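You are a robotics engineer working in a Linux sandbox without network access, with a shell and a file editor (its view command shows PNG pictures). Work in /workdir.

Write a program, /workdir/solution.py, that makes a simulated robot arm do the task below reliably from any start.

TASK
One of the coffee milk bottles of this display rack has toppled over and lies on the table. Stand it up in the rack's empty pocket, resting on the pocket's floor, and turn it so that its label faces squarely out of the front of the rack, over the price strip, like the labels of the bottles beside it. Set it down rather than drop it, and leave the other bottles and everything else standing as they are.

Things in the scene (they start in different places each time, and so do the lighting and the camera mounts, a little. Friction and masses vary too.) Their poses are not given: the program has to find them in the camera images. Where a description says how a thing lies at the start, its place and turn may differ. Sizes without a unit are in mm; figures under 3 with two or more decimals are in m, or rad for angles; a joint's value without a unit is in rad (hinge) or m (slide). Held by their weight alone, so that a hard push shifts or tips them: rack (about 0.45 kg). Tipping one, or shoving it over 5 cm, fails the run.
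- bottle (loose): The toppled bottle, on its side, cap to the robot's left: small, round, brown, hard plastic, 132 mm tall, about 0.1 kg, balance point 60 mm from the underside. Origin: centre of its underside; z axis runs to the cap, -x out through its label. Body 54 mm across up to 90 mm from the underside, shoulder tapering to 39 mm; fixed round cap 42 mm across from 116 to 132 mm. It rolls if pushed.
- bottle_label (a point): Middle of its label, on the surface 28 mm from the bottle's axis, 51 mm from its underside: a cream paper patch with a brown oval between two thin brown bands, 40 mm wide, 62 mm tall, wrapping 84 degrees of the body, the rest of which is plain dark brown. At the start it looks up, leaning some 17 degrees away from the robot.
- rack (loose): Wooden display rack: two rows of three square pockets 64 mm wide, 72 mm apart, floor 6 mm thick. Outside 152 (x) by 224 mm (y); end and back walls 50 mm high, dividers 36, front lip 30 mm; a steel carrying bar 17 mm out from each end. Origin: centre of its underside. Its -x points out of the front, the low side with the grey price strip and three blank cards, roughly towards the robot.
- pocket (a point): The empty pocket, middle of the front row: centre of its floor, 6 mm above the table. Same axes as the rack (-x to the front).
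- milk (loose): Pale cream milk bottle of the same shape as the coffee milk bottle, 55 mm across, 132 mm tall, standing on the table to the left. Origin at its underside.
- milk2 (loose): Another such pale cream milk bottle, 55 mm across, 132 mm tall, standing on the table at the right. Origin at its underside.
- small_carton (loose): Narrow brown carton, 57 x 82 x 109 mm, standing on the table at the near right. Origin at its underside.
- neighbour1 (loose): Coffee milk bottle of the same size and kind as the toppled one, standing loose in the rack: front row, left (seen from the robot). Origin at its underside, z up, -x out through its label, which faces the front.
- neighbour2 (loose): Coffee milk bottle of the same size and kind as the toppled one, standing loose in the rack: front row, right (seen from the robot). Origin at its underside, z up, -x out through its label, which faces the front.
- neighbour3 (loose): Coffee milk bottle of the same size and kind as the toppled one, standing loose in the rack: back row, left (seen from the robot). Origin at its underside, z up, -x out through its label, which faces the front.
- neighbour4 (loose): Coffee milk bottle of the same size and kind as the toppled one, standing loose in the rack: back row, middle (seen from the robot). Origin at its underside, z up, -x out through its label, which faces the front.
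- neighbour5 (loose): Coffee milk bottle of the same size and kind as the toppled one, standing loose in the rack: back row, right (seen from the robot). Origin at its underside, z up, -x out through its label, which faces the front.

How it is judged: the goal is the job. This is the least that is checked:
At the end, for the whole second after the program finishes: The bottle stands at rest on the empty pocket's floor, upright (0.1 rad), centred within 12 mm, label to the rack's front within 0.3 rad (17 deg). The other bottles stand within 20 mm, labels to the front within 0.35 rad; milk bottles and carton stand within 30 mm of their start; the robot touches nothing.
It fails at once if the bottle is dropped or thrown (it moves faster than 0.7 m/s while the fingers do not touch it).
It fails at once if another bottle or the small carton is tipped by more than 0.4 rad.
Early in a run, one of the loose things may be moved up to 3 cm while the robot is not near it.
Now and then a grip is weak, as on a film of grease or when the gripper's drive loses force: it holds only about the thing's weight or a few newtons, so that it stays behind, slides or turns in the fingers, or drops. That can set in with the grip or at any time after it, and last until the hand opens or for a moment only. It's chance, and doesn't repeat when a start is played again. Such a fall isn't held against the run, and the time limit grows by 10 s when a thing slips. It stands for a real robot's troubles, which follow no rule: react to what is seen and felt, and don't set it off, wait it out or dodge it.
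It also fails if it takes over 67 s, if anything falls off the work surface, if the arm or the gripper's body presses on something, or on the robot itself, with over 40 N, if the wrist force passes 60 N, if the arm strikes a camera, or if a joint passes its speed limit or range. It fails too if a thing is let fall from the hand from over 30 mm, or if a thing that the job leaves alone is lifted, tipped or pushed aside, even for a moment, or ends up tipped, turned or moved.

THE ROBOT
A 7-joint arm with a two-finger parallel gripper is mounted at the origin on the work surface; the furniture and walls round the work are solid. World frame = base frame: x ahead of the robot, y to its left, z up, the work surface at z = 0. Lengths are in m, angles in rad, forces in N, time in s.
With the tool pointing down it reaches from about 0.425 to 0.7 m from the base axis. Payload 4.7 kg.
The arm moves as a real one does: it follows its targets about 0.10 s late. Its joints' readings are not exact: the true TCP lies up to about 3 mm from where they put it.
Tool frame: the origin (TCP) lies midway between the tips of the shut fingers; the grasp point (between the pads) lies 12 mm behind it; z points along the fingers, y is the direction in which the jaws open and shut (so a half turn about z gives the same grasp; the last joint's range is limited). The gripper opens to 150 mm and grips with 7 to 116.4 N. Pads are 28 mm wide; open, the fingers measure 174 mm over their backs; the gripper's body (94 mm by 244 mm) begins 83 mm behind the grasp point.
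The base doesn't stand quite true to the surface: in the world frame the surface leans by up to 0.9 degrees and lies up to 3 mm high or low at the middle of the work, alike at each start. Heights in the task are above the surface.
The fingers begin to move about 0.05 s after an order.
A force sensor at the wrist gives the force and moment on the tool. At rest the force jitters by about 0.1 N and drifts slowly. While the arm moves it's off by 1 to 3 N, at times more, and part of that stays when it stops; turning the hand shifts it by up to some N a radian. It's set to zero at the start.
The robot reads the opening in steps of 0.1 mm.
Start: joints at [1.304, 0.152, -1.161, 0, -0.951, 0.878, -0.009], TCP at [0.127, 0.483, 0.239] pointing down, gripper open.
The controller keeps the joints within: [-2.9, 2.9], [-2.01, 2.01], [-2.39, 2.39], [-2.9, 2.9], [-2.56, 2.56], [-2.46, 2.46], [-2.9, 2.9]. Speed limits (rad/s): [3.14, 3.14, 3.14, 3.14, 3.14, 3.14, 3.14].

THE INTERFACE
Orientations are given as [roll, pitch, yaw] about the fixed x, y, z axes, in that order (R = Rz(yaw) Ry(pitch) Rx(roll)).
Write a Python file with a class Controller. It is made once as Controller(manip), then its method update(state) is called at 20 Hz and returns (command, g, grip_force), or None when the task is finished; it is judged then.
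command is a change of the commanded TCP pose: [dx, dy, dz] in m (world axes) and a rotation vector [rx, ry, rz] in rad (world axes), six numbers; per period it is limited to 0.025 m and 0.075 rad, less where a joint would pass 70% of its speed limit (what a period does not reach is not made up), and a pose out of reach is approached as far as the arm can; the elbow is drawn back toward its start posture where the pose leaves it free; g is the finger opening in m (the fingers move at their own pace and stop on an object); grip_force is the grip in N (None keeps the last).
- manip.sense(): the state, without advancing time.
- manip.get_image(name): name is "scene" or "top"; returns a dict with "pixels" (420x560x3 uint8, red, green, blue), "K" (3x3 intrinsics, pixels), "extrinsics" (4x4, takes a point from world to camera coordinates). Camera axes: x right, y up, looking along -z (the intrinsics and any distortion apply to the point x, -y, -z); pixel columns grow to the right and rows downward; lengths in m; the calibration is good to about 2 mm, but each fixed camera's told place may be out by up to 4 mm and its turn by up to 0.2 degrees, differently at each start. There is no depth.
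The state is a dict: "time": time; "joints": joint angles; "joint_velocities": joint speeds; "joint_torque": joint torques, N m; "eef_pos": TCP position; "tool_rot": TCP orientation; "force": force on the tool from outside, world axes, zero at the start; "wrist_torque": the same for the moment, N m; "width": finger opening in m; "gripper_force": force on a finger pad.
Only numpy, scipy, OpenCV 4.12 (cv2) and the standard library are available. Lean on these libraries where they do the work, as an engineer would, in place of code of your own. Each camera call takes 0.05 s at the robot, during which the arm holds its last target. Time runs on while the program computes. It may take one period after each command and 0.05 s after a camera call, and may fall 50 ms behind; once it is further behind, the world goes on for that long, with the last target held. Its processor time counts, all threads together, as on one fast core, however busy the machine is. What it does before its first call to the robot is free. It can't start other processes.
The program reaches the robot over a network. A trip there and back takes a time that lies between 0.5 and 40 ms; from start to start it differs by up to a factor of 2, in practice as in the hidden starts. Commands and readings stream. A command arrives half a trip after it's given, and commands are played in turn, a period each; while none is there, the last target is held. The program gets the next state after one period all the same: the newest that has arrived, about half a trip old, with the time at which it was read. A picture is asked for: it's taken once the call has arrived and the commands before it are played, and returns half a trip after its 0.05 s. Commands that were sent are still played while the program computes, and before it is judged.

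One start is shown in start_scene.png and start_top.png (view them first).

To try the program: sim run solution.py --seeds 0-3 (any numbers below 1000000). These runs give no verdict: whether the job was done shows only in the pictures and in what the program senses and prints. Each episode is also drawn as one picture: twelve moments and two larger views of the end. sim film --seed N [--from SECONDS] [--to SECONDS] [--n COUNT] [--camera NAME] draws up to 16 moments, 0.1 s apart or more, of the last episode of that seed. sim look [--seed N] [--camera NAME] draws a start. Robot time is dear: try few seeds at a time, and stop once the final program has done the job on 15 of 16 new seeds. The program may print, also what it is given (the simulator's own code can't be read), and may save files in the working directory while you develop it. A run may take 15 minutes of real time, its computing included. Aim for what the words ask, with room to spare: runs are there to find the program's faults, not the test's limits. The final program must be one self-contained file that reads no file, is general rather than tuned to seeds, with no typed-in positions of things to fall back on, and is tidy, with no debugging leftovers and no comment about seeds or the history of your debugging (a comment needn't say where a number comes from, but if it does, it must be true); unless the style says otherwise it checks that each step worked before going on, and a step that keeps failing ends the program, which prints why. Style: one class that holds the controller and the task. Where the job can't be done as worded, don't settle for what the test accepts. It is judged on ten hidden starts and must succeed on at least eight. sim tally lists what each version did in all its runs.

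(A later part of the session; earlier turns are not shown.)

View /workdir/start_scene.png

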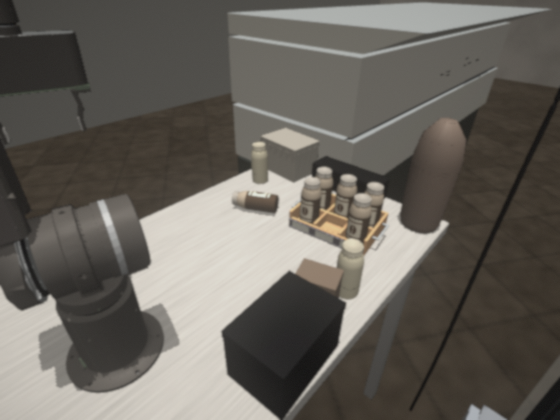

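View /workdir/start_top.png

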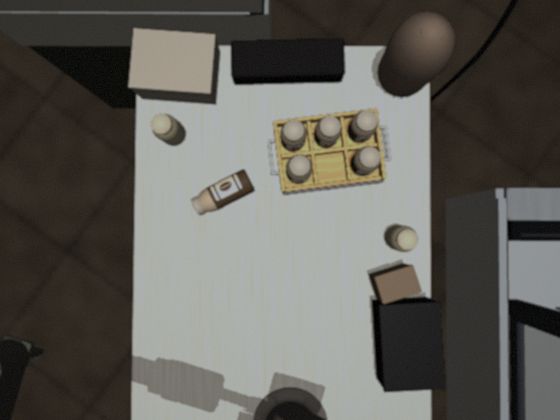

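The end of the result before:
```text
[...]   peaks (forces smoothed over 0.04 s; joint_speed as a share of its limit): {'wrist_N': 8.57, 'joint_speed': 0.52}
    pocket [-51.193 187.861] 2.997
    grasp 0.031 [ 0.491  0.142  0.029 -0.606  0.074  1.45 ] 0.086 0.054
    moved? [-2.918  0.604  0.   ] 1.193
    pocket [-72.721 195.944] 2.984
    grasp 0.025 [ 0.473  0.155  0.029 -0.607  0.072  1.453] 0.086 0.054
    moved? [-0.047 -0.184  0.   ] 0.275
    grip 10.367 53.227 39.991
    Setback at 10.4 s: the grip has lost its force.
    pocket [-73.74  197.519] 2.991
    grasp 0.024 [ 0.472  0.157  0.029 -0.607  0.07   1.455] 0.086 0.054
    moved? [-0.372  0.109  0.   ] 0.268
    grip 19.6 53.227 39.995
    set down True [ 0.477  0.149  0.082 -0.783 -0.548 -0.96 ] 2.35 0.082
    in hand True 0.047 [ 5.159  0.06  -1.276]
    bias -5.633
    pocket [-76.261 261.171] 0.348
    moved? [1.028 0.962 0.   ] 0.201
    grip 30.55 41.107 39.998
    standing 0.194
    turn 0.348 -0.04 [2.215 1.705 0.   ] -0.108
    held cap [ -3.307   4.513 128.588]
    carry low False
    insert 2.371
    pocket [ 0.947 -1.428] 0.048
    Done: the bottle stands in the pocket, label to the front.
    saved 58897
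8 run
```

```bash
cd /workdir && wc -l solution.py && sed -n 1,520p solution.py
```

```bash
cd /workdir && sed -n 520,1100p solution.py
```

```bash
cd /workdir && cat dev.py a1.py t3.py; ls runs pics | head -150; sim tally
```

```text
1201 solution.py
"""Stand the toppled coffee milk bottle in the rack's empty pocket, label to the front.

The bottle is gripped round its body, stood on a free spot of the table, gripped again by
the cap from above, turned, carried in over the rack's front lip and lowered by feel.
After any mishap the arm draws back, looks again and carries on from what it finds.

A hand pose is a 6-vector: the grasp point, the swing of the tool away from pointing down
(a horizontal rotation vector) and its twist about the vertical, which is never wrapped.
A frame (bottle, rack, hand) is a 4x4 matrix that takes its points to the world.
"""
from types import SimpleNamespace

import cv2
import numpy as np
from scipy import sparse
from scipy.ndimage import map_coordinates, uniform_filter1d
from scipy.optimize import least_squares
from scipy.spatial.transform import Rotation

cv2.setNumThreads(1)

X, Y, Z = np.eye(3)
PERIOD = 0.05

# Bottle and rack, in their own frames
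BODY_RADIUS, CAP_RADIUS, BOTTLE_HEIGHT = 0.027, 0.021, 0.132
SHOULDER_Z, CAP_Z, MIDDLE_Z = 0.088, 0.116, 0.066
RACK_HALF = np.array([0.076, 0.112])
RACK_BAR = 0.021
POCKET = np.array([-0.036, 0.0, 0.006])
POCKET_PITCH = 0.072
LIP_Z, DIVIDER_Z, WALL_Z = 0.030, 0.036, 0.050

# Hand
TIP = 0.012                 # from the grasp point to the fingertips
WRIST = 0.350               # from the grasp point back to the last bending joint
START_TCP = np.array([0.127, 0.483, 0.239])     # the arm's first target, pointing down
REACH = 0.72
SHOULDER = 0.241 * Z        # where the arm's first two axes meet
SPEED, CARRY_SPEED, CREEP_SPEED = 0.28, 0.18, 0.018
TOUCH_FORCE, BUMP_FORCE = 3.5, 20.0
TWIST_LIMIT = 2.6           # usable part of the last joint's range
BODY_OPENING, CAP_OPENING, POCKET_OPENING = 0.086, 0.072, 0.056
GRIP_FORCE = 40.0
BODY_GRIP_Z, CAP_GRIP_Z = 0.064, 0.129

# Planning
OBSTACLE_Z = 0.138          # the clutter is taken to be this tall
MARGIN = 0.012
TRAVEL_Z = 0.20             # height at which the hand clears everything
HOVER_Z = 0.018             # of the bottle over the table before it is set down
CARRY_Z = 0.048             # of the bottle as it passes over the rack's lip
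GATE = np.array([-0.125, 0.0, 0.0])     # in front of the pocket, in the rack's frame
MAX_ROUNDS, MAX_SETBACKS = 14, 5
MAP_ORIGIN, MAP_CELL, MAP_SHAPE = np.array([-0.1, -0.6]), 0.003, (400, 470)

MISFIT_LIMIT = 0.45         # share of the bottle's picture that a good fit may leave unexplained


class Failure(Exception):
    """The job cannot be finished."""


class Setback(Failure):
    """A step did not work; looking again may put it right."""


class Upset(Setback):
    """The hand has run into something, or the bottle is slipping in it."""


# ---------------------------------------------------------------- geometry

def frame(position=(0, 0, 0), rotvec=(0, 0, 0)):
    T = np.eye(4)
    T[:3, :3] = Rotation.from_rotvec(rotvec).as_matrix()
    T[:3, 3] = position
    return T


def apply(T, points):
    return np.asarray(points) @ T[:3, :3].T + T[:3, 3]


def wrap(angle):
    return (angle + np.pi) % (2 * np.pi) - np.pi


def heading(vector):
    return np.arctan2(vector[..., 1], vector[..., 0])


def centre_of(bottle):
    return apply(bottle, MIDDLE_Z * Z)


def displaced(bottle, motion):
    """The bottle shifted by motion[:3] and turned about its middle by motion[3:]."""
    centre = centre_of(bottle)
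    return frame(centre + motion[:3], motion[3:]) @ frame(-centre) @ bottle


def lying(xy, cap_heading):
    """A bottle on its side, label up, with its middle above xy."""
    return (frame([*xy, BODY_RADIUS], cap_heading * Z) @ frame(rotvec=np.pi / 2 * Y)
            @ frame(-MIDDLE_Z * Z))


def hand_rotation(pose):
    swing = Rotation.from_rotvec(pose[..., 3:6] * [1, 1, 0])
    return swing * Rotation.from_rotvec(pose[..., 5:6] * Z) * Rotation.from_rotvec(np.pi * Y)


def hand_frame(pose):
    return frame(pose[:3], hand_rotation(pose).as_rotvec())


def hand_pose(T, twist_near):
    axis = np.cross(-Z, T[:3, 2])
    swing = axis / (np.linalg.norm(axis) + 1e-12) * np.arccos(np.clip(-T[2, 2], -1, 1))
    twist = heading(Rotation.from_rotvec(-swing).apply(-T[:3, 0]))
    return np.r_[T[:3, 3], swing[:2], twist_near + wrap(twist - twist_near)]


def shifted(pose, offset):
    return pose + np.r_[offset, 0, 0, 0]


def at_height(pose, z):
    return shifted(pose, (z - pose[2]) * Z)


def twisted(pose, angle):
    return pose + [0, 0, 0, 0, 0, angle]


def hand_boxes(opening):
    """Boxes (low corner, high corner) round the hand, measured from the grasp point."""
    half = opening / 2
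    boxes = [((-0.033, -0.122, -0.210), (0.033, 0.122, -0.083)),
             ((-0.066, -0.018, -0.130), (-0.033, 0.018, -0.083))]
    for inner, outer, back, front in ((half, half + 0.012, -0.024, TIP),
                                      (half, half + 0.023, -0.083, -0.024)):
        boxes += [((-0.014, inner, back), (0.014, outer, front)),
                  ((-0.014, -outer, back), (0.014, -inner, front))]
    return np.array(boxes)


def box_points(low, high, step=0.022):
    axes = [np.linspace(a, b, int(np.ceil((b - a) / step)) + 1) for a, b in zip(low, high)]
    points = np.stack(np.meshgrid(*axes), -1).reshape(-1, 3)
    return points[((points == low) | (points == high)).any(1)]


def rings(radii, heights, count):
    angles = np.linspace(0, 2 * np.pi, count, endpoint=False)
    return np.array([(r * np.cos(a), r * np.sin(a), z)
                     for r, z in zip(radii, heights) for a in angles])


BOTTLE_HULL = rings([BODY_RADIUS] * 4 + [CAP_RADIUS],
                    [0, 0.033, 0.066, 0.1, BOTTLE_HEIGHT], 16)
RACK_HULL = np.vstack([box_points((*-RACK_HALF, 0), (*RACK_HALF, WALL_Z), 1),
                       box_points((-0.058, -0.094, 0), (0.058, 0.094, OBSTACLE_Z), 1)])
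WRIST_HULL = rings([0.04, 0.04, 0.12, 0.12], [-0.24, -0.28, 0.04 - WRIST, -0.04 - WRIST], 16)


def hand_points(opening):
    return np.vstack([box_points(*box) for box in hand_boxes(opening)] + [WRIST_HULL])


# ---------------------------------------------------------------- vision

def bottle_surface():
    """The bottle's skin as small patches: place, normal, area, colour relative to the table."""
    outline = np.array([(0, 0), (27, 0), (27, 90), (24.5, 104), (20.5, 116), (21, 116.1),
                        (21, 132), (0, 132)]) / 1000
    patches = []
    for start, end in zip(outline, outline[1:]):
        length = np.linalg.norm(end - start)
        rows = round(length / 0.002)
        dr, dz = (end - start) / length
        for row in range(rows):
            r, z = start + (end - start) * (row + 0.5) / rows
            count = int(np.ceil(2 * np.pi * r / 0.002))
            a = (np.arange(count) + 0.5 * (row % 2)) * 2 * np.pi / count
            c, s, one = np.cos(a), np.sin(a), np.ones(count)
            patches.append(np.c_[r * c, r * s, z * one, dz * c, dz * s, -dr * one,
                                 2 * np.pi * r * length / rows / count * one])
    points, normals, area = np.split(np.vstack(patches), [3, 6], axis=1)
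    z, arc = points[:, 2], heading(-points) * BODY_RADIUS
    bands = abs(abs(z - 0.051) - 0.023) < 0.0015
    oval = np.hypot(arc / 0.0085, (z - 0.051) / 0.0135) < 1
    colour = np.tile([0.43, 0.36, 0.30], (len(z), 1))
    paper = np.clip((0.0198 - abs(arc)) / 0.002 + 0.5, 0, 1) * (abs(z - 0.051) < 0.031)
    colour += paper[:, None] * ([1.29, 1.26, 1.16] - colour)
    label = paper > 0.5
    colour[label & (bands | oval)] = 0.58, 0.48, 0.42
    colour[z > SHOULDER_Z] = 0.95, 0.87, 0.78
    colour[z > CAP_Z] = 0.90, 0.88, 0.86
    points[label] += 0.0007 * normals[label]
    shaded = normals + (z > CAP_Z)[:, None] * (points - (CAP_Z + 0.002) * Z) * 35
    shaded /= np.linalg.norm(shaded, axis=1, keepdims=True)    # the cap is lit as if domed
    return SimpleNamespace(points=points, normals=normals, shaded=shaded, area=area[:, 0],
                           colour=colour, plain=~label & (z > 0) & (z < SHOULDER_Z - 0.004))


SKIN = bottle_surface()


def make_view(image):
    """A picture scaled so that the table is white, with its projection and its 'warmth':
    red minus blue over brightness, which shadows leave alone and the table lacks."""
    pixels = image["pixels"].astype(np.float32)
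    sample = pixels[::4, ::4].reshape(-1, 3)
    order = np.argsort(sample.sum(1))
    pixels /= np.median(sample[order[int(0.85 * len(order)):int(0.97 * len(order))]], axis=0)
    smooth = cv2.GaussianBlur(pixels, (0, 0), 0.7)
    bright = smooth.mean(2)
    P = image["K"] @ np.diag([1, -1, -1]) @ image["extrinsics"][:3]
    return SimpleNamespace(pixels=pixels, bright=bright, P=P, focal=image["K"][0, 0],
                           warmth=(smooth[..., 0] - smooth[..., 2]) / (bright + 0.03),
                           eye=np.linalg.inv(image["extrinsics"])[:3, 3])


def recalibrated(view, offset):
    """The view of a camera that puts things `offset` away from where they should be."""
    return SimpleNamespace(**{**vars(view), "P": view.P @ frame(offset), "eye": view.eye - offset})


def project(view, points):
    h = points @ view.P[:, :3].T + view.P[:, 3]
    return h[..., :2] / h[..., 2:]


def depth_of(view, bottle):
    return view.P[2] @ np.r_[centre_of(bottle), 1] - 0.005


def rays(view, pixels):
    return np.c_[pixels, np.ones(len(pixels))] @ np.linalg.inv(view.P[:, :3]).T


def on_plane(view, pixels, z):
    d = rays(view, pixels)
    return view.eye + d * (z - view.eye[2]) / d[:, 2:]


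def disc(size):
    return cv2.getStructuringElement(cv2.MORPH_ELLIPSE, (size, size))


def silhouette(view, points, grow=0):
    mask = np.zeros(view.bright.shape, np.uint8)
    cv2.fillConvexPoly(mask, cv2.convexHull(project(view, points).round().astype(np.int32)), 1)
    return cv2.dilate(mask, disc(2 * grow + 1)) > 0


def blobs(mask, opening=3):
    """Outlines of the mask's blobs, largest first."""
    mask = cv2.morphologyEx(mask.astype(np.uint8), cv2.MORPH_OPEN, disc(opening))
    contours = cv2.findContours(mask, cv2.RETR_EXTERNAL, cv2.CHAIN_APPROX_NONE)[0]
    return sorted(contours, key=cv2.contourArea, reverse=True)


def filled(view, outlines):
    return cv2.drawContours(np.zeros(view.bright.shape, np.uint8), outlines, -1, 1, cv2.FILLED) > 0


def long_axis(points):
    """Centre, heading and length of the smallest rectangle round points on a plane."""
    centre, (a, b), angle = cv2.minAreaRect(points[:, :2].astype(np.float32))
    return np.array(centre), np.radians(angle) + (np.pi / 2 if b > a else 0), max(a, b)


def find_table(top):
    """The table top: its mask in the top view and its four corners."""
    outline = blobs((top.bright > 0.62) & (abs(top.warmth) < 0.06), 7)[0][:, 0]
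    corners = cv2.boxPoints(cv2.minAreaRect(on_plane(top, outline, 0)[:, :2].astype(np.float32)))
    return silhouette(top, np.c_[corners, np.zeros(4)]), corners


def find_rack(top, table):
    """Fit the rack's outline to that of the wood."""
    lit = (top.bright > 0.36) & table
    level = np.sort(top.warmth[lit])[-700]
    wood = (top.warmth > 0.75 * level) & lit
    found = blobs(cv2.dilate(wood.astype(np.uint8), disc(9)))
    near = filled(top, found[:1])
    centre, along, _ = long_axis(on_plane(top, np.argwhere(wood & near)[:, ::-1], DIVIDER_Z))
    fine = cv2.resize(top.warmth * near, None, fx=3, fy=3) > 0.42 * level
    outline = (np.vstack(blobs(fine))[::3, 0] + 0.5) / 3 - 0.5
    corners = np.array([(x * RACK_HALF[0], side * RACK_HALF[1], z) for side in (-1, 1)
                        for x, z in ((-1, LIP_Z), (-1, WALL_Z), (1, WALL_Z), (1, 0), (-0.9, 0))])

    def gaps(x):
        hull = project(top, apply(frame([x[0], x[1], 0], x[2] * Z), corners))
        hull = hull[cv2.convexHull(hull.astype(np.float32), returnPoints=False)[:, 0]]
        edges = np.roll(hull, -1, 0) - hull
        normals = edges[:, ::-1] * [1, -1] / np.linalg.norm(edges, axis=1)[:, None]
        return (outline @ normals.T - (hull * normals).sum(1)).max(1) - x[3]

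    fit = least_squares(gaps, [*centre, along % np.pi - np.pi / 2, 0], loss="cauchy",
                        f_scale=0.6, x_scale=[0.002, 0.002, 0.02, 1])
    if (abs(fit.fun) < 0.7).sum() < 170 or abs(fit.x[3]) > 1.5:
        raise Setback("the rack is not to be seen")
    return frame([*fit.x[:2], 0], fit.x[2] * Z)


def rack_boxes():
    """Boxes round the front lip and the five bottles that stand in the rack."""
    boxes = [((-RACK_HALF[0] - 0.003, -RACK_HALF[1], 0), (-0.068, RACK_HALF[1], LIP_Z))]
    for row, column in ((0, -1), (0, 1), (1, -1), (1, 0), (1, 1)):
        foot = POCKET + POCKET_PITCH * np.array([row, column, 0])
        boxes.append((foot - (0.024, 0.024, 0), foot + (0.024, 0.024, BOTTLE_HEIGHT)))
    return np.array(boxes)


def depth_to_boxes(view, pixels, solids):
    """Depth at which each pixel's ray first meets one of the solids (frame, boxes)."""
    depth = np.full(len(pixels), np.inf)
    for T, boxes in solids:
        eye, d = apply(np.linalg.inv(T), view.eye), rays(view, pixels) @ T[:3, :3]
        for low, high in boxes:
            a, b = (low - 0.004 - eye) / d, (high + 0.004 - eye) / d
            enter, leave = np.minimum(a, b).max(1), np.maximum(a, b).min(1)
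            depth = np.where(enter < leave, np.minimum(depth, enter), depth)
    return depth


def draw_bottle(view, bottle, corner, shape, values):
    """Draw per-patch values into a window of the view, blurred as the lens blurs them."""
    sight = apply(np.linalg.inv(bottle), view.eye) - SKIN.points
    facing = np.einsum("ij,ij->i", sight, SKIN.normals)
    seen = np.flatnonzero(facing > 0)
    h = apply(view.P @ bottle, SKIN.points[seen])
    size = SKIN.area[seen] * facing[seen] * view.focal ** 2 / h[:, 2] ** 3
    uv = np.clip(h[:, :2] / h[:, 2:] - corner, 0, np.array(shape[::-1]) - 1.001)
    cell = uv.astype(int)
    u, v = (uv - cell).T
    weights = np.c_[(1 - u) * (1 - v), u * (1 - v), (1 - u) * v, u * v] * size[:, None]
    index = (cell[:, 1] * shape[1] + cell[:, 0])[:, None] + [0, 1, shape[1], shape[1] + 1]
    spread = sparse.csc_matrix((weights.ravel(), index.ravel(), 4 * np.arange(len(seen) + 1)),
                               shape=(shape[0] * shape[1], len(seen)))
    picture = cv2.GaussianBlur((spread @ values[seen]).reshape(*shape, -1), (7, 7), 0.9)
    return picture.reshape(shape[0] * shape[1], -1)


def compare_bottle(view, bottle, solids):
    """Set up the comparison of a drawn bottle with the picture, near the given frame.

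    Returns a function from frame to pixel errors, and the misfit at the given frame.
    Backdrop and shading are taken from the picture; what the solids hide is left out.
    """
    outline = project(view, apply(bottle, BOTTLE_HULL))
    corner = np.maximum(outline.min(0).astype(int) - 9, 0)
    window = view.pixels[corner[1]:max(0, int(outline[:, 1].max()) + 10),
                         corner[0]:max(0, int(outline[:, 0].max()) + 10)]
    shape = window.shape[:2]
    if min(shape) < 20:
        return lambda T: np.zeros(0), np.inf
    normals = SKIN.shaded @ bottle[:3, :3].T
    light = np.c_[np.ones(len(normals)), normals, np.maximum(normals[:, 2], 0) ** 2]
    lit = light[:, :, None] * SKIN.colour[:, None, :]
    drawn = draw_bottle(view, bottle, corner, shape, np.c_[light[:, 0], lit.reshape(len(lit), -1)])
    cover = drawn[:, 0]
    inside = (cover > 0.5).reshape(shape).astype(np.uint8)
    grid = np.mgrid[:shape[0], :shape[1]].reshape(2, -1)[::-1].T + corner
    open_ = depth_to_boxes(view, grid, solids) > depth_of(view, bottle)
    outside = ((cv2.dilate(inside, disc(5)) == 0) & open_.reshape(shape)).astype(np.float32)
    blurred = cv2.GaussianBlur(np.dstack([window * outside[..., None], outside]), (0, 0), 1.6)
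    backdrop = (blurred[..., :3] / (blurred[..., 3:] + 1e-9)).reshape(-1, 3)
    used = (cv2.dilate(inside, disc(7)).ravel() > 0) & open_
    if cover[used].sum() < 0.25 * cover.sum():
        return lambda T: np.zeros(0), np.inf
    backdrop, cover = backdrop[used], cover[used, None]
    contrast = window.reshape(-1, 3)[used] - backdrop

    terms = np.dstack([drawn[used, 1:].reshape(len(cover), -1, 3).transpose(0, 2, 1),
                       np.repeat(cover, 3, 1)]).reshape(contrast.size, -1)
    usual = np.array([0.7, 0, 0, 0.2, 0.1, 0])
    stiffness = np.diag([1, 1, 1, 1, 1, 12.0])
    gains = usual + np.linalg.solve(terms.T @ terms + stiffness ** 2,
                                    terms.T @ ((contrast + cover * backdrop).ravel() - terms @ usual))
    values = np.c_[light[:, 0], np.einsum("ijk,j->ik", lit, gains[:-1]) + gains[-1]]

    def weigh(difference, share):
        """Brightness and warmth errors; a backdrop darker than expected is likely a shadow."""
        bright = difference.mean(1)
        shadow = np.clip(bright, 0, 0.45 * np.maximum(1 - share[:, 0], 0) * backdrop.mean(1))
        return np.r_[bright - 0.6 * shadow, 2 * (difference[:, 0] - difference[:, 2])]

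    def errors(T):
        picture = draw_bottle(view, T, corner, shape, values)[used]
        return weigh(picture[:, 1:] - picture[:, :1] * backdrop - contrast, picture[:, :1])

    left = (terms @ gains).reshape(-1, 3) - cover * backdrop - contrast
    return errors, abs(weigh(left, cover)).sum() / abs(weigh(-contrast, 0 * cover)).sum()


def misfit(views, bottle, solids):
    scores = [compare_bottle(view, bottle, solids)[1] for view in views]
    return np.mean([score for score in scores if np.isfinite(score)] or [np.inf])


def fit_bottle(views, bottle, shifts, turns, solids, rounds=4):
    """Refine the bottle's frame along the given shift directions and about the turn axes."""
    motions = np.array([np.r_[0.002 * s, 0, 0, 0] for s in shifts]
                       + [np.r_[0, 0, 0, 0.05 * t] for t in turns])
    for _ in range(rounds):
        comparisons = [compare_bottle(view, bottle, solids)[0] for view in views]

        def residuals(x):
            T = displaced(bottle, x @ motions)
            return np.concatenate([errors(T) for errors in comparisons] + [0.05 * x])

        step = least_squares(residuals, np.zeros(len(motions)), loss="soft_l1", f_scale=0.15,
                             x_scale=4.0, max_nfev=3).x
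        bottle = displaced(bottle, step @ motions)
        if abs(step).max() < 0.15:
            break
    return bottle


def is_upright(bottle):
    return bottle[2, 2] > 0.7


def find_label(views, bottle, solids, trust):
    """The bottle turned about its axis to where the label best matches the pictures.
    `trust` is the misfit charged per radian of turning."""
    return bottle @ frame(rotvec=Z * min(
        np.arange(-6, 6) * np.pi / 6,
        key=lambda a: misfit(views, bottle @ frame(rotvec=a * Z), solids) + trust * abs(a)))


def looks_like_coffee(view, bottle, solids):
    """Whether the body is dark brown next to a pale shoulder, as far as either can be seen."""
    sight = apply(np.linalg.inv(bottle), view.eye) - SKIN.points
    facing = np.einsum("ij,ij->i", sight, SKIN.normals) > 0.45 * np.linalg.norm(sight, axis=1)
    samples = []
    for part in (SKIN.plain, abs(SKIN.points[:, 2] - 0.1) < 0.007):
        pixels = project(view, apply(bottle, SKIN.points[part & facing]))
        pixels = pixels[depth_to_boxes(view, pixels, solids) > depth_of(view, bottle)]
        if len(pixels) < 25:
            return True
        samples.append(np.median(cv2.remap(view.pixels, pixels[None].astype(np.float32), None,
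                                           cv2.INTER_LINEAR)[0], axis=0))
    body, shoulder = samples
    log('   coffee', body.sum() / shoulder.sum(), (body[0] - body[1]) / body.mean())
    return body.sum() < 0.8 * shoulder.sum() and body[0] - body[1] > 0.045 * body.mean()


def guess_bottles(top, mask):
    """Rough frames of a lying or standing bottle for each warm blob of a fitting size."""
    guesses = []
    warm = cv2.morphologyEx(((top.warmth > 0.085) & mask).astype(np.uint8), cv2.MORPH_CLOSE, disc(7))
    for outline in map(cv2.convexHull, blobs(warm, 1)):
        if not 250 < cv2.contourArea(outline) < 3000:
            continue
        centre, along, length = long_axis(on_plane(top, outline[:, 0], BODY_RADIUS))
        if length < 0.1:
            guesses.append(frame([*long_axis(on_plane(top, outline[:, 0], MIDDLE_Z))[0], 0]))
        if length > 0.09:
            guesses += [lying(centre, a) @ frame((MIDDLE_Z - length / 2) * Z)
                        for a in (along, along + np.pi)]
    return [T for T in guesses if np.linalg.norm(centre_of(T)[:2]) < REACH]


def find_bottle(top, scene, guesses, expected, solids):
    """The bottle's frame as each camera has it, from the best of the guesses."""
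    def rough(guess):
        options = [guess @ frame(rotvec=a * np.pi / 2 * Z) for a in range(1 if is_upright(guess) else 4)]
        return min(((misfit([top], T, solids), T) for T in options), key=lambda r: r[0])

    ranked = [T for _, T in sorted(map(rough, guesses), key=lambda r: r[0])]
    if expected is not None:
        ranked.insert(0 if is_upright(expected) else 1, expected)
    for guess in ranked[:4]:
        upright = is_upright(guess)
        bottle = fit_bottle([top], guess, [X, Y], [] if upright else [Z], solids, 3)
        if misfit([top], bottle, solids) > MISFIT_LIMIT:
            continue
        side = fit_bottle([scene], bottle, [X, Y], [], solids, 3)
        offset = np.clip(side[:3, 3] - bottle[:3, 3], -0.015, 0.015)
        bottle = find_label([top, recalibrated(scene, offset)], bottle, solids, 0.02 if guess is expected else 0)
        bottle = fit_bottle([top], bottle, [X, Y], [] if upright else [Z, bottle[:3, 2]], solids, 6)
        side = fit_bottle([scene], frame(offset) @ bottle, [X, Y], [bottle[:3, 2]], solids)
        log('cand', centre_of(bottle), int(upright), misfit([top], bottle, solids), misfit([scene], side, solids), (centre_of(side)-centre_of(bottle))*1000)
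        view, seen = (scene, side) if upright else (top, bottle)
        if (misfit([top], bottle, solids) < 0.75 * MISFIT_LIMIT
                and not MISFIT_LIMIT < misfit([view], seen, solids) < np.inf
                and looks_like_coffee(view, seen, solids)):
            return bottle, side
    raise Setback("the bottle is not to be seen")


def find_clutter(top, mask, fixtures):
    """Mask of the warm things on the table and, if asked, of the dark or pale fixtures,
    which can only be told from the arm while it is out of the picture."""
    clutter = (top.warmth > 0.11) & (top.bright > 0.36)
    if fixtures:
        pale = (cv2.GaussianBlur(top.warmth, (0, 0), 2) > 0.04).astype(np.uint8)
        clutter = ((top.warmth > 0.08) | (top.bright < 0.36)
                   | (cv2.morphologyEx(pale, cv2.MORPH_OPEN, disc(31)) > 0))
    return filled(top, blobs(clutter & mask, 7))


def solid_round(top, outline):
    """A bottle-high box round a blob of the top view."""
    centre, size, angle = cv2.minAreaRect(on_plane(top, outline[:, 0], 0.09)[:, :2].astype(np.float32))
    half = np.array(size) / 2
    return frame([*centre, 0], np.radians(angle) * Z), np.array([[(*-half, 0), (*half, 0.128)]])


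def distance_maps(top, clutter, rack):
    """Pairs (height, map of the distance to obstacles of that height): the ground that the
    clutter hides and the bottles in the rack, then the rack itself with its carrying bars."""
    cells = np.dstack([*np.mgrid[:MAP_SHAPE[0], :MAP_SHAPE[1]] * MAP_CELL, np.zeros(MAP_SHAPE)])
    cells[..., :2] += MAP_ORIGIN
```

```text
    cells[..., :2] += MAP_ORIGIN
    local = abs(apply(np.linalg.inv(rack), cells)[..., :2])
    tall = cv2.remap(clutter.astype(np.uint8), project(top, cells).astype(np.float32),
                     None, cv2.INTER_NEAREST) > 0
    tall |= np.linalg.norm(np.maximum(local - [-POCKET[0], POCKET_PITCH], 0), axis=-1) < 0.03
    low = (local < RACK_HALF + [0.003, 0]).all(-1) | (local < [0.045, RACK_HALF[1] + RACK_BAR]).all(-1)
    return [(z, MAP_CELL * cv2.distanceTransform((~taken).astype(np.uint8), cv2.DIST_L2, 5))
            for z, taken in ((OBSTACLE_Z, tall), (WALL_Z + 0.003, low))]


# ---------------------------------------------------------------- motion

def trajectory(waypoints, speed=SPEED):
    """Hand poses, a period apart, along the waypoints with softened starts and corners."""
    waypoints = np.array(waypoints)
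    steps = np.diff(waypoints, axis=0)
    travel, swing, turn = (np.linalg.norm(steps[:, part], axis=1)
                           for part in (slice(0, 3), slice(3, 5), slice(3, 6)))
    durations = np.max([travel / speed, (travel + WRIST * swing) / 0.42, turn / 1.3], axis=0)
    times = np.r_[0, np.cumsum(durations + 1e-6)]
    clock = np.arange(-3, times[-1] / PERIOD + 5) * PERIOD
    poses = np.array([np.interp(clock, times, values) for values in waypoints.T]).T
    for size in (5, 3):
        poses = uniform_filter1d(poses, size, axis=0, mode="nearest")
    return poses


def last_joint(pose):
    """About where the arm's last joint stands at a hand pose."""
    return heading(pose[..., :3] - 0.5 * WRIST * hand_rotation(pose).apply(Z)) - pose[..., 5]


def reachable(poses):
    wrist = poses[..., :3] - WRIST * hand_rotation(poses).apply(Z)
    stretch = np.linalg.norm(wrist - SHOULDER, axis=-1)
    return ((abs(last_joint(poses)) < TWIST_LIMIT) & (stretch > 0.38) & (stretch < 0.78)
            & (np.linalg.norm(poses[..., :2], axis=-1) > 0.33))


def twist_options(pose, near, period):
    """The reachable poses that differ from this one by whole periods of twist, nearest first."""
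    options = pose + np.outer(np.arange(-3, 4) * period, np.eye(6)[5])
    return sorted(options[reachable(options)], key=lambda p: abs(p[5] - near))


def lying_grasp(bottle, tilt, place=BODY_GRIP_Z, roll=0.0):
    """Hand frame across a lying bottle, `place` from its underside, leaning toward its cap
    by `tilt` and rolled about its axis by `roll`."""
    axis = bottle[:3, 2]
    return (frame(apply(bottle, place * Z) + (0.002 + 0.015 * abs(roll)) * Z, roll * axis)
            @ frame(rotvec=tilt * np.cross(Z, axis)) @ frame(rotvec=heading(axis) * Z)
            @ frame(rotvec=np.pi * Y))


def spread(hand, spots, period):
    """Poses of a hand frame moved out to each spot, with the twist that suits the last joint."""
    poses = hand_pose(hand, 0) + np.c_[spots, np.zeros_like(spots)]
    poses[:, 5] += period * np.round(last_joint(poses) / period)
    return poses


def swing_in_hand(held):
    """How far about the jaws' axis the bottle is turned from hanging straight below the hand."""
    return np.arctan2(held[0, 2], -held[2, 2])


def backed_off(pose, distance):
    return shifted(pose, -distance * hand_rotation(pose).apply(Z))


def log(*a):
    print(*[np.round(x, 3) if isinstance(x, (float, np.ndarray, np.floating)) else x for x in a])


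class Controller:
    """Runs the task as a generator that yields one command per period."""

    def __init__(self, manip):
        self.manip = manip
        self.state = None
        self.pose = None            # where the hand has been sent
        self.opening = 0.15
        self.holding = False
        self.grip_width = None
        self.scene = None           # the first scene view, for its lines of sight
        self.table = None           # mask in the top view
        self.table_corners = None
        self.clutter = None         # mask in the top view of all that has been seen on the table
        self.maps = None            # of the distance to obstacles
        self.things = []            # solids round the loose things that may hide the bottle
        self.rack = None
        self.bottle = None          # the bottle's frame by the top camera
        self.side = None            # the same by the scene camera
        self.doubted = None         # the bottle's frame when it last seemed to have moved
        self.released = None        # the hand's frame when it last let go of the bottle
        self.bias = np.zeros(3)     # from the top camera's places to the arm's
        self.steps = self.run()

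    def update(self, state):
        self.state = state
        return next(self.steps, None)

    # ------------------------------------------------------------ the task

    def run(self):
        try:
            yield from self.task()
            print("Done: the bottle stands in the pocket, label to the front.")
        except Failure as why:
            print(f"Stopped: {why}.")

    def task(self):
        """Look, take the step that the bottle's state calls for, and look again."""
        self.pose = np.r_[START_TCP + TIP * Z, 0, 0, self.measured_pose()[5]]
        self.survey(None)
        expected, setbacks = self.bottle, 0
        for _ in range(MAX_ROUNDS):
            try:
                if expected is None:
                    yield from self.withdraw()
                else:
                    yield from self.go_to_lookout(expected)
                self.survey(expected)
                if self.is_done():
                    return
                expected = yield from (self.shelve() if is_upright(self.bottle) else self.stand_up())
            except Setback as why:
                expected, setbacks = None, setbacks + 1
                if setbacks > MAX_SETBACKS:
                    raise
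                print(f"Setback at {self.state['time']:.1f} s: {why}.")
        raise Failure("the bottle keeps ending up in the wrong place")

    def pocket(self):
        return self.rack @ frame(POCKET)

    def in_pocket(self, bottle):
        return is_upright(bottle) and np.linalg.norm((bottle - self.pocket())[:2, 3]) < 0.012

    def label_error(self, bottle):
        return wrap(heading(self.rack[:3, 0]) - heading(bottle[:3, 0]))

    def is_done(self):
        log('pocket', (np.linalg.inv(self.pocket()) @ self.bottle)[:2, 3] * 1000, self.label_error(self.side))
        return self.in_pocket(self.bottle) and abs(self.label_error(self.side)) < 0.2

    def stand_up(self):
        """Pick the lying bottle up and stand it on a free spot. If the hand cannot lean far
        enough for that, lay it down where it can. Returns where the bottle should now be."""
        grasp, self.opening, diameter = self.plan_pick()
        yield from self.travel(backed_off(grasp, 0.08), self.bottle)
        if self.has_moved():
            return self.bottle
        yield from self.move([backed_off(grasp, 0.012)], speed=0.15)
        if (yield from self.feel(grasp)):
            yield from self.move([shifted(self.pose, 0.002 * Z)])
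        yield from self.grip(diameter)
        held = np.linalg.inv(hand_frame(self.pose)) @ self.bottle
        held[1, 3] = 0      # the jaws centre it
        lifted = shifted(self.pose, 0.028 * Z)
        yield from self.follow([*trajectory([self.pose, lifted], speed=0.1), lifted, lifted], firm=True)
        held = yield from self.set_down(held)
        self.released = hand_frame(self.measured_pose())
        placed = self.released @ held
        yield from self.release(self.opening)
        yield from self.move([backed_off(self.pose, 0.09)], speed=0.2, settle=False)
        if is_upright(placed):
            return frame([*placed[:2, 3], 0], heading(placed[:3, 0]) * Z)
        return lying(centre_of(placed)[:2], heading(placed[:3, 2]))

    def set_down(self, held):
        """Bring the bottle over a free spot and lower it until it touches; if it is to stand,
        first see that it is upright. `held` is its frame in the hand, returned as last seen."""
        for _ in range(3):
            path, upright = self.plan_set_down(held)
            try:
                yield from self.follow(path, firm=not upright)
                yield from self.settle()
                arrived = True
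            except Upset:
                if not upright:
                    raise
                yield from self.wait(6)
                arrived = False
            seen = self.see_held(held) if upright else held
            if seen is None and not arrived:
                raise Setback("the bottle is not to be seen in the hand")
            if seen is None:
                seen = held     # hidden, but the fingers have felt no change
            log('in hand', arrived, np.arccos(min(1, seen[:3, 2] @ held[:3, 2])), (centre_of(seen) - centre_of(held)) * 1000)
            if arrived and seen[:3, 2] @ held[:3, 2] > np.cos(0.1):
                gap = max(apply(hand_frame(self.pose) @ T, BOTTLE_HULL)[:, 2].min() for T in (seen, held))
                yield from self.feel(shifted(self.pose, -min(gap + 0.01, self.pose[2] - 0.02) * Z))
                return held
            held = seen
        raise Setback("the bottle keeps turning in the fingers")

    def shelve(self):
        """Take the standing bottle by its cap, turn the label to the front and set it in
        the pocket. Returns where the bottle should now be."""
        seated = self.in_pocket(self.bottle)
        grasp = self.plan_cap_grasp(seated)
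        self.opening = POCKET_OPENING if seated else CAP_OPENING
        yield from self.travel(shifted(grasp, 0.035 * Z), self.bottle)
        if self.has_moved():
            return self.bottle
        yield from self.move([grasp], speed=0.12)
        # The scene camera tells how far gripping and turning shift the bottle. Its place
        # beforehand is the mean of the views with and without the hand's shadow.
        before = fit_bottle([self.view("scene")], self.side, [X, Y], [], self.solids())
        offset = (self.bottle - (before + self.side) / 2)[:3, 3]
        yield from self.grip_cap()
        self.opening = POCKET_OPENING
        side, firm = yield from self.turn_label(self.side)
        bottle = frame(offset) @ side
        turn = self.label_error(bottle)
        askew = wrap(2 * (self.pose[5] + turn - heading(self.rack[:3, 0]))) / 2
        if firm and not seated and abs(turn) < 0.15 and abs(askew) < 0.5:
            held = np.linalg.inv(hand_frame(self.measured_pose())) @ bottle
            log('held cap', held[:3, 3] * 1000)
            final = twisted(self.pose, turn)
            final[:3] += self.pocket()[:3, 3] - (hand_frame(final) @ held)[:3, 3]
            yield from self.follow(trajectory([self.pose, shifted(self.pose, 0.01 * Z)]), firm=True)
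            path = self.plan_carry(final, held)
            rise = np.argmax(path[:, 2] > self.pose[2] + 0.005)
            yield from self.follow(path[:rise], firm=True)
            yield from self.follow(path[rise:])     # from here on the pocket is the nearest rest
            yield from self.insert(final, held, offset)
            bottle = self.pocket()
        yield from self.release(POCKET_OPENING)
        yield from self.move([shifted(self.pose, 0.05 * Z)], speed=0.15, settle=False)
        return bottle

    def grip_cap(self):
        """Shut on the cap; a wide grip means the shoulder, so try again a little higher."""
        for _ in range(3):
            yield from self.grip(2 * CAP_RADIUS)
            if self.state["width"] < 2 * CAP_RADIUS + 0.001:
                return
            yield from self.release(self.opening)
            yield from self.move([shifted(self.pose, 0.004 * Z)])
        raise Setback("the fingers keep missing the cap")

    def turn_label(self, side):
        """Lift the bottle a little, turn it and rest it again, until the label faces the
        front. Returns its frame by the scene camera, and whether the grip has held firm."""
        height = self.measured_pose()[2]
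        for _ in range(3):
            turn = self.label_error(side)
            turned = twisted(self.pose, turn)
            if not reachable(turned):
                break
            yield from self.move([shifted(p, 0.008 * Z) for p in (self.pose, turned)], speed=0.04)
            touched = yield from self.feel(at_height(turned, height - 0.004))
            side = self.see_standing(side @ frame(rotvec=turn * Z))
            log('turn', turn, self.label_error(side), (side - self.side)[:3, 3] * 1000, (self.measured_pose()[2] - height) * 1000)
            if not touched or abs(self.measured_pose()[2] - height) > 0.003 or self.grip_is_weak():
                print(f"The grip on the cap gives at {self.state['time']:.1f} s; taking a new one.")
                return side, False
            if abs(self.label_error(side)) < 0.15:
                break
        return side, True

    def insert(self, final, held, offset):
        """Lower the bottle into the pocket by feel. If it meets the rim, look whether it has
        swung in the fingers or is out of place, and after that try a little to each side."""
        nudges = [None, None, (1, 0), (-1, 0), (0, 1), (0, -1), (1, 1), (-1, -1), (1, -1), (-1, 1)]
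        goal = final
        while True:
            yield from self.settle(0.001)
            yield from self.feel(shifted(goal, -0.007 * Z))
            log('insert', (self.pose[2] - final[2]) * 1000)
            if self.pose[2] - final[2] < 0.019:
                return
            if not nudges:
                raise Failure("the bottle does not go into the pocket")
            nudge = nudges.pop(0)
            if nudge is None:
                final, held = self.aim_again(final, held, offset)
                goal = final
            else:
                goal = shifted(final, self.rack[:3, :2] @ nudge * 0.006)
            height = final[2] + CARRY_Z - POCKET[2]
            yield from self.move([at_height(p, height) for p in (self.pose, goal)], speed=0.05, settle=False)

    def aim_again(self, final, held, offset):
        """The pose in the pocket and the bottle's frame in the hand, corrected by a look at
        the bottle as it rests on the rim: for its swing if it has swung, else for its place."""
        seen = self.see_held(held)
        swung = 0 if seen is None else swing_in_hand(seen) - swing_in_hand(held)
        log('swung', swung)
        if 0.07 < abs(swung) < 0.6:
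            swing = frame(rotvec=swung * Y)
            return hand_pose(hand_frame(final) @ swing, final[5]), np.linalg.inv(swing) @ held
        side = self.see_standing(frame(-offset) @ hand_frame(self.pose) @ held)
        miss = (self.pocket() - side)[:2, 3] - offset[:2]
        log('miss', miss * 1000)
        return shifted(final, [*np.clip(miss, -0.015, 0.015), 0]), held

    def go_to_lookout(self, bottle):
        """Lean the hand off to the bottle's left, where it hides nothing from the cameras."""
        left = min(max(centre_of(bottle)[1] + 0.12, self.rack[1, 3] + 0.25), 0.36)
        pose = np.array([0.42, left, TRAVEL_Z, -np.pi / 4, 0, self.pose[5]])
< truncated lines 304-330 >
...pected):
        """Find the rack, the bottle and the clutter, and map the free room."""
        top, scene = self.view("top"), self.view("scene")
        released, self.released = self.released, None
        first = self.clutter is None
        if first:
            self.table, self.table_corners = find_table(top)
            self.scene = scene
        mask = self.table & ~silhouette(top, apply(hand_frame(self.pose), hand_points(self.opening)), 4)
        self.rack = find_rack(top, mask)
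        log('survey', self.state['time'], 'rack', self.rack[:2, 3], heading(self.rack[:3, 0]))
        mask &= ~silhouette(top, apply(self.rack, RACK_HULL), 2)
        if first:
            guesses = [T for T in guess_bottles(top, mask) if not is_upright(T)]
        else:
            known = cv2.dilate(self.clutter.astype(np.uint8), disc(3)) > 0
            guesses = guess_bottles(top, mask & ~known) + [self.pocket()]
        self.bottle, self.side = find_bottle(top, scene, guesses, expected, self.solids())
        if released is not None and is_upright(self.bottle):
            # The bottle was left midway between the jaws, wherever the camera puts it.
            jaws = released[:3, 1]
            gap = jaws @ (released - self.bottle)[:3, 3]
            log('bias', gap * 1000)
            self.bias = jaws * np.clip(gap, -0.007, 0.007)
        mask &= ~silhouette(top, apply(self.bottle, BOTTLE_HULL), 3)
        clutter = find_clutter(top, mask, fixtures=first)
        self.clutter = clutter if first else clutter | self.clutter
        log('clutter', [(int(cv2.contourArea(o)), *o[:, 0].mean(0).round().tolist()) for o in blobs(self.clutter) if cv2.contourArea(o) < 2500])
        self.things = [solid_round(top, outline) for outline in blobs(self.clutter)
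                       if cv2.contourArea(outline) < 2500]
        self.maps = distance_maps(top, self.clutter, self.rack)

    def has_moved(self):
        """Whether the bottle seems to have left the place where the last survey found it,
        unless that survey was itself a second look that found it unmoved."""
        if self.doubted is not None and np.linalg.norm((self.doubted - self.bottle)[:3, 3]) < 0.003:
            return False
        scene, solids = self.view("scene"), self.solids()
        seen = fit_bottle([scene], self.side, [X, Y], [], solids, 2)
        log('moved?', (seen - self.side)[:3, 3] * 1000, misfit([scene], seen, solids))
        moved = (np.linalg.norm((seen - self.side)[:3, 3]) > 0.005
                 or MISFIT_LIMIT < misfit([scene], seen, solids) < np.inf)
        self.doubted = self.bottle if moved else None
        return moved

    def see_held(self, held):
        """The bottle's frame in the hand, where it may have slid or turned from `held`;
        None if it cannot be made out."""
        views = [recalibrated(self.view("scene"), (self.side - self.bottle)[:3, 3])]
        if self.pose[3] < -0.4:     # leaning to the left, the arm leaves the top view free
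            views.append(self.view("top"))
        solids, hand = self.solids(), hand_frame(self.pose)
        slipped = [frame(out * Z, angle * Y) @ held @ frame(slide * Z)
                   for angle in np.radians(np.arange(-75, 76, 25))
                   for out, slide in ((0, 0), (0.02, 0), (0, -0.02), (0, -0.045), (0, 0.02))]
        fits = []
        for guesses in ([held], slipped):
            for guess in sorted(hand @ np.array(guesses), key=lambda T: misfit(views, T, solids))[:2]:
                seen = fit_bottle(views, guess, [hand[:3, 0], hand[:3, 2]],
                                  [hand[:3, 1], guess[:3, 2]], solids, 5)
                seen = fit_bottle(views, seen, [X, Y, Z], [hand[:3, 1]], solids, 2)
                fits.append((misfit(views, seen, solids), np.linalg.inv(hand) @ seen))
            score, seen = min(fits, key=lambda fit: fit[0])
            log('held', score, len(views))
            if score < 0.75 * MISFIT_LIMIT:
                seen[1, 3] = 0      # the jaws centre it
                return seen
        return None

    def see_standing(self, guess):
        """Place and label of the standing bottle under the hand, by the scene camera."""
        scene, solids = self.view("scene"), self.solids()
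        seen = fit_bottle([scene], guess, [X, Y], [], solids, 2)
        seen = fit_bottle([scene], find_label([scene], seen, solids, 0.01), [X, Y], [Z], solids, 6)
        log('standing', misfit([scene], seen, solids))
        if misfit([scene], seen, solids) > MISFIT_LIMIT:
            print("The bottle is felt in the hand but not seen; going by feel.")
            return guess
        return seen

    # ------------------------------------------------------------ planning

    def room(self, points):
        """Distance from world points to the nearest mapped obstacle."""
        cells = np.moveaxis((points[..., :2] - MAP_ORIGIN) / MAP_CELL, -1, 0)
        return np.min([np.hypot(map_coordinates(distances, cells, order=1, mode="nearest"),
                                np.maximum(points[..., 2] - z, 0)) for z, distances in self.maps], axis=0)

    def clearance(self, poses, opening, held=None, avoid=None):
        """Least room round the hand, and the bottle it holds, at each pose; zero where the
        pose is out of reach or too near the table. `avoid` is a bottle to keep off as well."""
        poses = np.atleast_2d(poses)
        points = hand_points(opening)
        floor = np.where(points[:, 2] > -0.03, 0.005, 0.015)    # fingertips may go lower
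        if held is not None:
            points = np.vstack([points, apply(held, BOTTLE_HULL)])
            floor = np.r_[floor, np.full(len(BOTTLE_HULL), -0.004)]
        world = points @ hand_rotation(poses).as_matrix().transpose(0, 2, 1) + poses[:, None, :3]
        room = self.room(world)
        if avoid is not None:
            local = apply(np.linalg.inv(avoid), world)
            beyond = np.maximum(abs(local[..., 2] - MIDDLE_Z) - MIDDLE_Z, 0)
            beside = np.maximum(np.linalg.norm(local[..., :2], axis=-1) - BODY_RADIUS, 0)
            room = np.minimum(room, np.hypot(beyond, beside))
        return room.min(1) * (reachable(poses) & (world[..., 2] > floor).all(1))

    def first_clear(self, routes, opening, held=None, avoid=None, speed=SPEED):
        """The trajectory along the first of the routes that is clear, or None. A route may
        rise out of a tight place or end in one, but gets no tighter than that on the way."""
        for route in routes:
            poses = trajectory([self.pose, *route], speed)
            checked = np.vstack([poses[::2], poses[-1]])
            room = self.clearance(checked, opening, held, avoid)
            moved = checked - checked[0]
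            rising = (abs(np.delete(moved, 2, 1)).max(1) < 0.005) & (moved[:, 2] >= 0)
            need = np.clip(min(room[0], room[-1]) - 0.002, 0.001, MARGIN)
            if ((room > need) | rising).all():
                return poses
        return None

    def plan_pick(self):
        """A grasp on the lying bottle, with the opening and the diameter that go with it.
        Best is round the middle, leaning 45 degrees toward the cap; where that is not clear,
        any other lean or place will do, and failing all those the one with the most room."""
        from_left = abs(wrap(heading(self.bottle[:3, 2]) - np.radians(105))) < np.radians(65)
        choices = [(tilt, place, 0) for place in (BODY_GRIP_Z, 0.08)
                   for tilt in (45, 50, 40, 55, 35) if from_left]
        choices += [(tilt, place, roll) for roll in (0, 0.2, -0.2) for place in (BODY_GRIP_Z, 0.03)
                    for tilt in (0, 10, -10, 20, -20, 30, -30, -40, -50)]
        choices += [(tilt, CAP_GRIP_Z, 0) for tilt in (20, 10, 0, 30, 45)]
        best = 0.25 * MARGIN, None
        for tilt, place, roll in choices:
            opening, radius = (CAP_OPENING, CAP_RADIUS) if place > CAP_Z else (BODY_OPENING, BODY_RADIUS)
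            pose = hand_pose(lying_grasp(self.bottle, np.radians(tilt), place, roll), self.pose[5])
            for grasp in twist_options(pose, self.pose[5], np.pi)[:2]:
                room = self.clearance([backed_off(grasp, d) for d in (0, 0.04, 0.08)], opening).min()
                if room > best[0]:
                    best = room, (grasp, opening, 2 * radius)
            if best[0] > 1.7 * MARGIN:
                break
        log('grasp', best[0], *(best[1] or ()))
        if best[1] is None:
            raise Setback("there is no room to grip the bottle")
        return best[1]

    def free_spots(self):
        """Places in easy reach that are well clear of everything, and a cost for each: the
        way there and on to the rack, want of open room, and being hidden from the scene camera."""
        spots = np.array([[r * np.cos(a), r * np.sin(a), 0] for r in np.arange(0.40, 0.56, 0.025)
                          for a in np.arange(-0.3, 0.8, 0.06)])
        inland = np.array([cv2.pointPolygonTest(self.table_corners, spot[:2], True) for spot in spots])
        openness = np.minimum(self.room(spots), inland - 0.04)
        spots, openness = spots[openness > 0.07], openness[openness > 0.07]
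        costs = (0.7 * np.linalg.norm(spots[:, :2] - self.pose[:2], axis=1)
                 + 0.7 * np.linalg.norm(spots - apply(self.rack, GATE), axis=1)
                 - 2 * np.minimum(openness, 0.16))
        across = np.cross(Z, spots - self.scene.eye)
        across *= 0.035 / np.linalg.norm(across, axis=1, keepdims=True)
        for edge in (spots - across, spots + across):
            costs += 0.5 * np.isfinite(depth_to_boxes(self.scene, project(self.scene, edge),
                                                      [(self.rack, rack_boxes()), *self.things]))
        return spots, costs

    def set_down_poses(self, held, upright):
        """Clear hand poses, best first, that hold the bottle just over a free spot: upright
        with the hand leaning away to the left, or lying with its cap to the left."""
        lean = swing_in_hand(held)
        if not upright:
            lean -= np.copysign(np.pi / 2, lean)
        spots, spot_costs = self.free_spots()
        if abs(lean) > np.radians(58) or not len(spots):
            return []
        hand = frame(rotvec=np.pi * Y) @ frame(rotvec=lean * Y)
        bottle = hand @ held
        lowest = apply(bottle, BOTTLE_HULL)[:, 2].min()
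        options = []
        for aim in np.radians([80, 95, 110, 125]):
            yaw = frame(rotvec=(aim - heading(-hand[:3, 2] if upright else bottle[:3, 2])) * Z)
            place = (HOVER_Z - lowest) * Z - centre_of(yaw @ bottle) * [1, 1, 0]
            poses = spread(frame(place) @ yaw @ hand, spots, 2 * np.pi)
            room = self.clearance(shifted(poses, (0.003 - HOVER_Z) * Z), BODY_OPENING, held)
            if not upright:
                regrasps = spread(lying_grasp(lying([0, 0], aim), np.pi / 4), spots, np.pi)
                room = np.minimum(room, self.clearance(regrasps, BODY_OPENING))
            costs = spot_costs + 0.05 * abs(poses[:, 5] - self.pose[5]) - 5 * np.minimum(room, 0.055)
            options += zip(costs[room > 2 * MARGIN], poses[room > 2 * MARGIN])
        return [pose for _, pose in sorted(options, key=lambda option: option[0])]

    def plan_set_down(self, held):
        """A trajectory to a set-down pose, an upright one if possible, and which kind it is.
        It keeps low, and does most of its turning over the spot, away from other things."""
        def route(end, lift, early):
            start = shifted(self.pose, lift * Z)
            over = np.r_[end[:3], start[3:] + early * (end - start)[3:]]
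            return [start, at_height(over, max(end[2], start[2])), over, end]

        for upright in (True, False):
            ends = self.set_down_poses(held, upright)[:40:3]
            for ways in ([(0, 0.2), (0, 0.6)], [(0.035, 0)], [(0.13, 0), (0.13, 1)]):
                poses = self.first_clear((route(end, *way) for end in ends for way in ways),
                                         self.state["width"], held, speed=CARRY_SPEED)
                if poses is not None:
                    log('set down', upright, poses[-1], len(poses) * PERIOD, poses[:, 2].max())
                    return poses, upright
        raise Setback("there is no room to set the bottle down")

    def plan_cap_grasp(self, seated):
        """Straight down on the cap, with the jaws across the label, so that in the rack the
        hand lies along the row; failing that, any way that is clear and allows the turn."""
        turn = self.label_error(self.side)
        square = heading(self.rack[:3, 0]) - turn * (0.5 if seated else 1)
        place = apply(self.bottle, CAP_GRIP_Z * Z) + self.bias
        for skew in (0, 0.2, -0.2, 0.4, -0.4, 0.8, -0.8, 1.2, -1.2, np.pi / 2):
            for grasp in twist_options(np.r_[place, 0, 0, square + skew], self.pose[5], np.pi):
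                if reachable(twisted(grasp, turn)) and (
                        seated or self.clearance(grasp, CAP_OPENING)[0] > 0.4 * MARGIN):
                    return grasp
        raise Setback("there is no room to grip the cap")

    def plan_carry(self, final, held):
        """Low over the table to the gate in front of the pocket and in over the front lip;
        over the top of everything if that way is blocked."""
        inside = shifted(final, (CARRY_Z - POCKET[2]) * Z)
        front, along = -self.rack[:3, 0], self.rack[:3, 1]
        gate = shifted(inside, (POCKET[0] - GATE[0]) * front)
        along = along * np.sign(along @ (self.pose - gate)[:3])

        def low(aside, ahead=0.0):
            return at_height(shifted(gate, aside * along + ahead * front), self.pose[2])

        routes = [[low(0.03), gate]] + [[low(aside, ahead), low(0.03), gate]
                                        for ahead in (0, 0.025) for aside in (0.1, 0.15, 0.2)]
        poses = self.first_clear(routes, 2 * CAP_RADIUS, held, speed=CARRY_SPEED)
        log('carry low', poses is not None)
        if poses is not None:
            return np.vstack([poses[:-2], trajectory([poses[-3], inside], speed=0.15)])
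        height = final[2] + OBSTACLE_Z + MARGIN
        legs = [self.pose, at_height(self.pose, height), at_height(inside, height), inside]
        return np.vstack([trajectory(leg, CARRY_SPEED) for leg in zip(legs, legs[1:])])

    # ------------------------------------------------------------ moving and feeling

    def measured_pose(self):
        T = frame(self.state["eef_pos"], Rotation.from_euler("xyz", self.state["tool_rot"]).as_rotvec())
        joints = self.state["joints"]
        return hand_pose(T @ frame(-TIP * Z), joints[0] - joints[6] if self.pose is None else self.pose[5])

    def grip_is_weak(self):
        return self.holding and self.state["gripper_force"] < 0.7 * GRIP_FORCE

    def command(self, start, end):
        """One period's command that changes the hand's target by the step from start to end."""
```

```text
import pickle,os,sys
import numpy as np
np.set_printoptions(precision=3,suppress=True,linewidth=170)
exec(open('/workdir/solution.py').read())
Base=Controller
class Controller(Base):
    def __init__(s,m):
        s.rec=dict(st=[],im=[],pose=[]); s.m=m
        class M:
            def get_image(_,n):
                im=m.get_image(n); s.rec['im'].append((n,im,s.state,None if s.pose is None else s.pose.copy())); return im
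        Base.__init__(s,M())
    def update(s,st):
        s.rec['st'].append(st); s.rec['pose'].append(s.pose)
        r=None
        try:
            r=Base.update(s,st)
        finally:
            if r is None:
                k=int(abs(s.rec['im'][0][1]['extrinsics'][0,3])*1e9)%100000
                pickle.dump(s.rec,open(f'/workdir/runs/r{k}.pkl','wb')); print('saved',k)
        return r
from solution import *
import pickle,sys
np.set_printoptions(precision=2,suppress=True,linewidth=190)
r=pickle.load(open(f'runs/r{sys.argv[1]}.pkl','rb'))
c=Controller(None)
for st,p in zip(r['st'],r['pose']):
    if p is None or not float(sys.argv[2])<st['time']<float(sys.argv[3]): continue
    c.state=st;c.pose=p;m=c.measured_pose()
    print('%.2f'%st['time'],p[:3]*1000,'err',(p-m)*1000,'F',st['force'],'w %.1f %.1f'%(st['width']*1000,st['gripper_force']),'qd %.3f'%abs(st['joint_velocities']).max())
# offline: survey + plans on stored starts
from solution import *
import solution,pickle,glob,time
np.set_printoptions(precision=3,suppress=True,linewidth=170)
for f in sorted(glob.glob('data/*.pkl')):
    d=pickle.load(open(f,'rb'));print('==',f)
    class M:
        def get_image(s,n): return d[n][0]
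    c=Controller(M());c.state=d['st'];c.pose=c.measured_pose()
    t0=time.process_time();c.survey(None);t1=time.process_time()
    b=c.bottle;print('lean',np.degrees(np.arctan2(-b[:3,0]@np.cross(b[:3,2],Z),-b[2,0])).round(1))
    try:
        g=c.plan_pick()[0];t2=time.process_time()
        held=np.linalg.inv(hand_frame(g))@c.bottle;c.pose=shifted(g,.028*Z);c.state=dict(c.state,width=.054)
        p=c.plan_set_down(held);print('times',np.diff([t0,t1,t2,time.process_time()]),len(c.free_spots()[0]),'zmax',p[:,2].max().round(3))
    except Setback as e: print('FAIL',e)
pics:
film_27_0.png
film_31_1.png
film_31_2.png
film_31_3.png
film_31_4.png
film_37_10.png
film_37_5.png
film_37_6.png
film_37_7.png
film_37_8.png
film_37_9.png
film_38_11.png
film_39_12.png
film_40_13.png
film_41_14.png
film_42_15.png
film_43_16.png
film_44_17.png
film_45_18.png
film_46_15.png
film_47_16.png
film_48_19.png
film_49_20.png
film_57_21.png
film_57_22.png
film_57_23.png
film_57_24.png
film_57_25.png
film_57_26.png
film_57_27.png
film_57_28.png
film_7_0.png
look_1.png
part_0_9.png
part_1_16.png
part_2_15.png

runs:
r10386.pkl
r10523.pkl
r12679.pkl
r19637.pkl
r26557.pkl
r32450.pkl
r38205.pkl
r3883.pkl
r39534.pkl
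r41913.pkl
r42651.pkl
r52798.pkl
r55827.pkl
r58755.pkl
r58897.pkl
r58913.pkl
r60873.pkl
r61972.pkl
r63326.pkl
r63406.pkl
r65222.pkl
r66812.pkl
r688.pkl
r74197.pkl
r76363.pkl
r81655.pkl
r85239.pkl
r89287.pkl
r92439.pkl
version 1, grab.py: 6 runs, on seeds 0-5; peak wrist force 0 N, highest fall 0 mm, largest shift of a thing to be left alone 2 mm
version 2, explore.py: 1 runs, on seeds 0; peak wrist force 6 N, highest fall 0 mm, largest shift of a thing to be left alone 0 mm
version 3, grab.py: 18 runs, on seeds 6-23; peak wrist force 0 N, highest fall 0 mm, largest shift of a thing to be left alone 2 mm
version 4, dev.py: 20 runs, on seeds 0-10,21-28; peak wrist force 18 N, highest fall 0 mm, largest shift of a thing to be left alone 2 mm
version 5, f_spin.py: 3 runs, on seeds 11,15; peak wrist force 15 N, highest fall 12 mm, largest shift of a thing to be left alone 2 mm
version 6, f_brief.py: 1 runs, on seeds 12; peak wrist force 14 N, highest fall 75 mm, largest shift of a thing to be left alone 2 mm
version 7, f_carry.py: 1 runs, on seeds 13; peak wrist force 12 N, highest fall 2 mm, largest shift of a thing to be left alone 2 mm
version 8, f_rim.py: 1 runs, on seeds 14; peak wrist force 12 N, highest fall 0 mm, largest shift of a thing to be left alone 0 mm
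version 9, f_stay.py: 2 runs, on seeds 16; peak wrist force 21 N, highest fall 18 mm, largest shift of a thing to be left alone 0 mm
version 10, f_gate.py: 1 runs, on seeds 17; peak wrist force 7 N, highest fall 19 mm, largest shift of a thing to be left alone 2 mm
version 11, f_rim.py: 2 runs, on seeds 18-19; peak wrist force 15 N, highest fall 0 mm, largest shift of a thing to be left alone 3 mm
version 12, f_spin2.py: 1 runs, on seeds 20; peak wrist force 12 N, highest fall 17 mm, largest shift of a thing to be left alone 0 mm
The program as it stands hasn't run.
```

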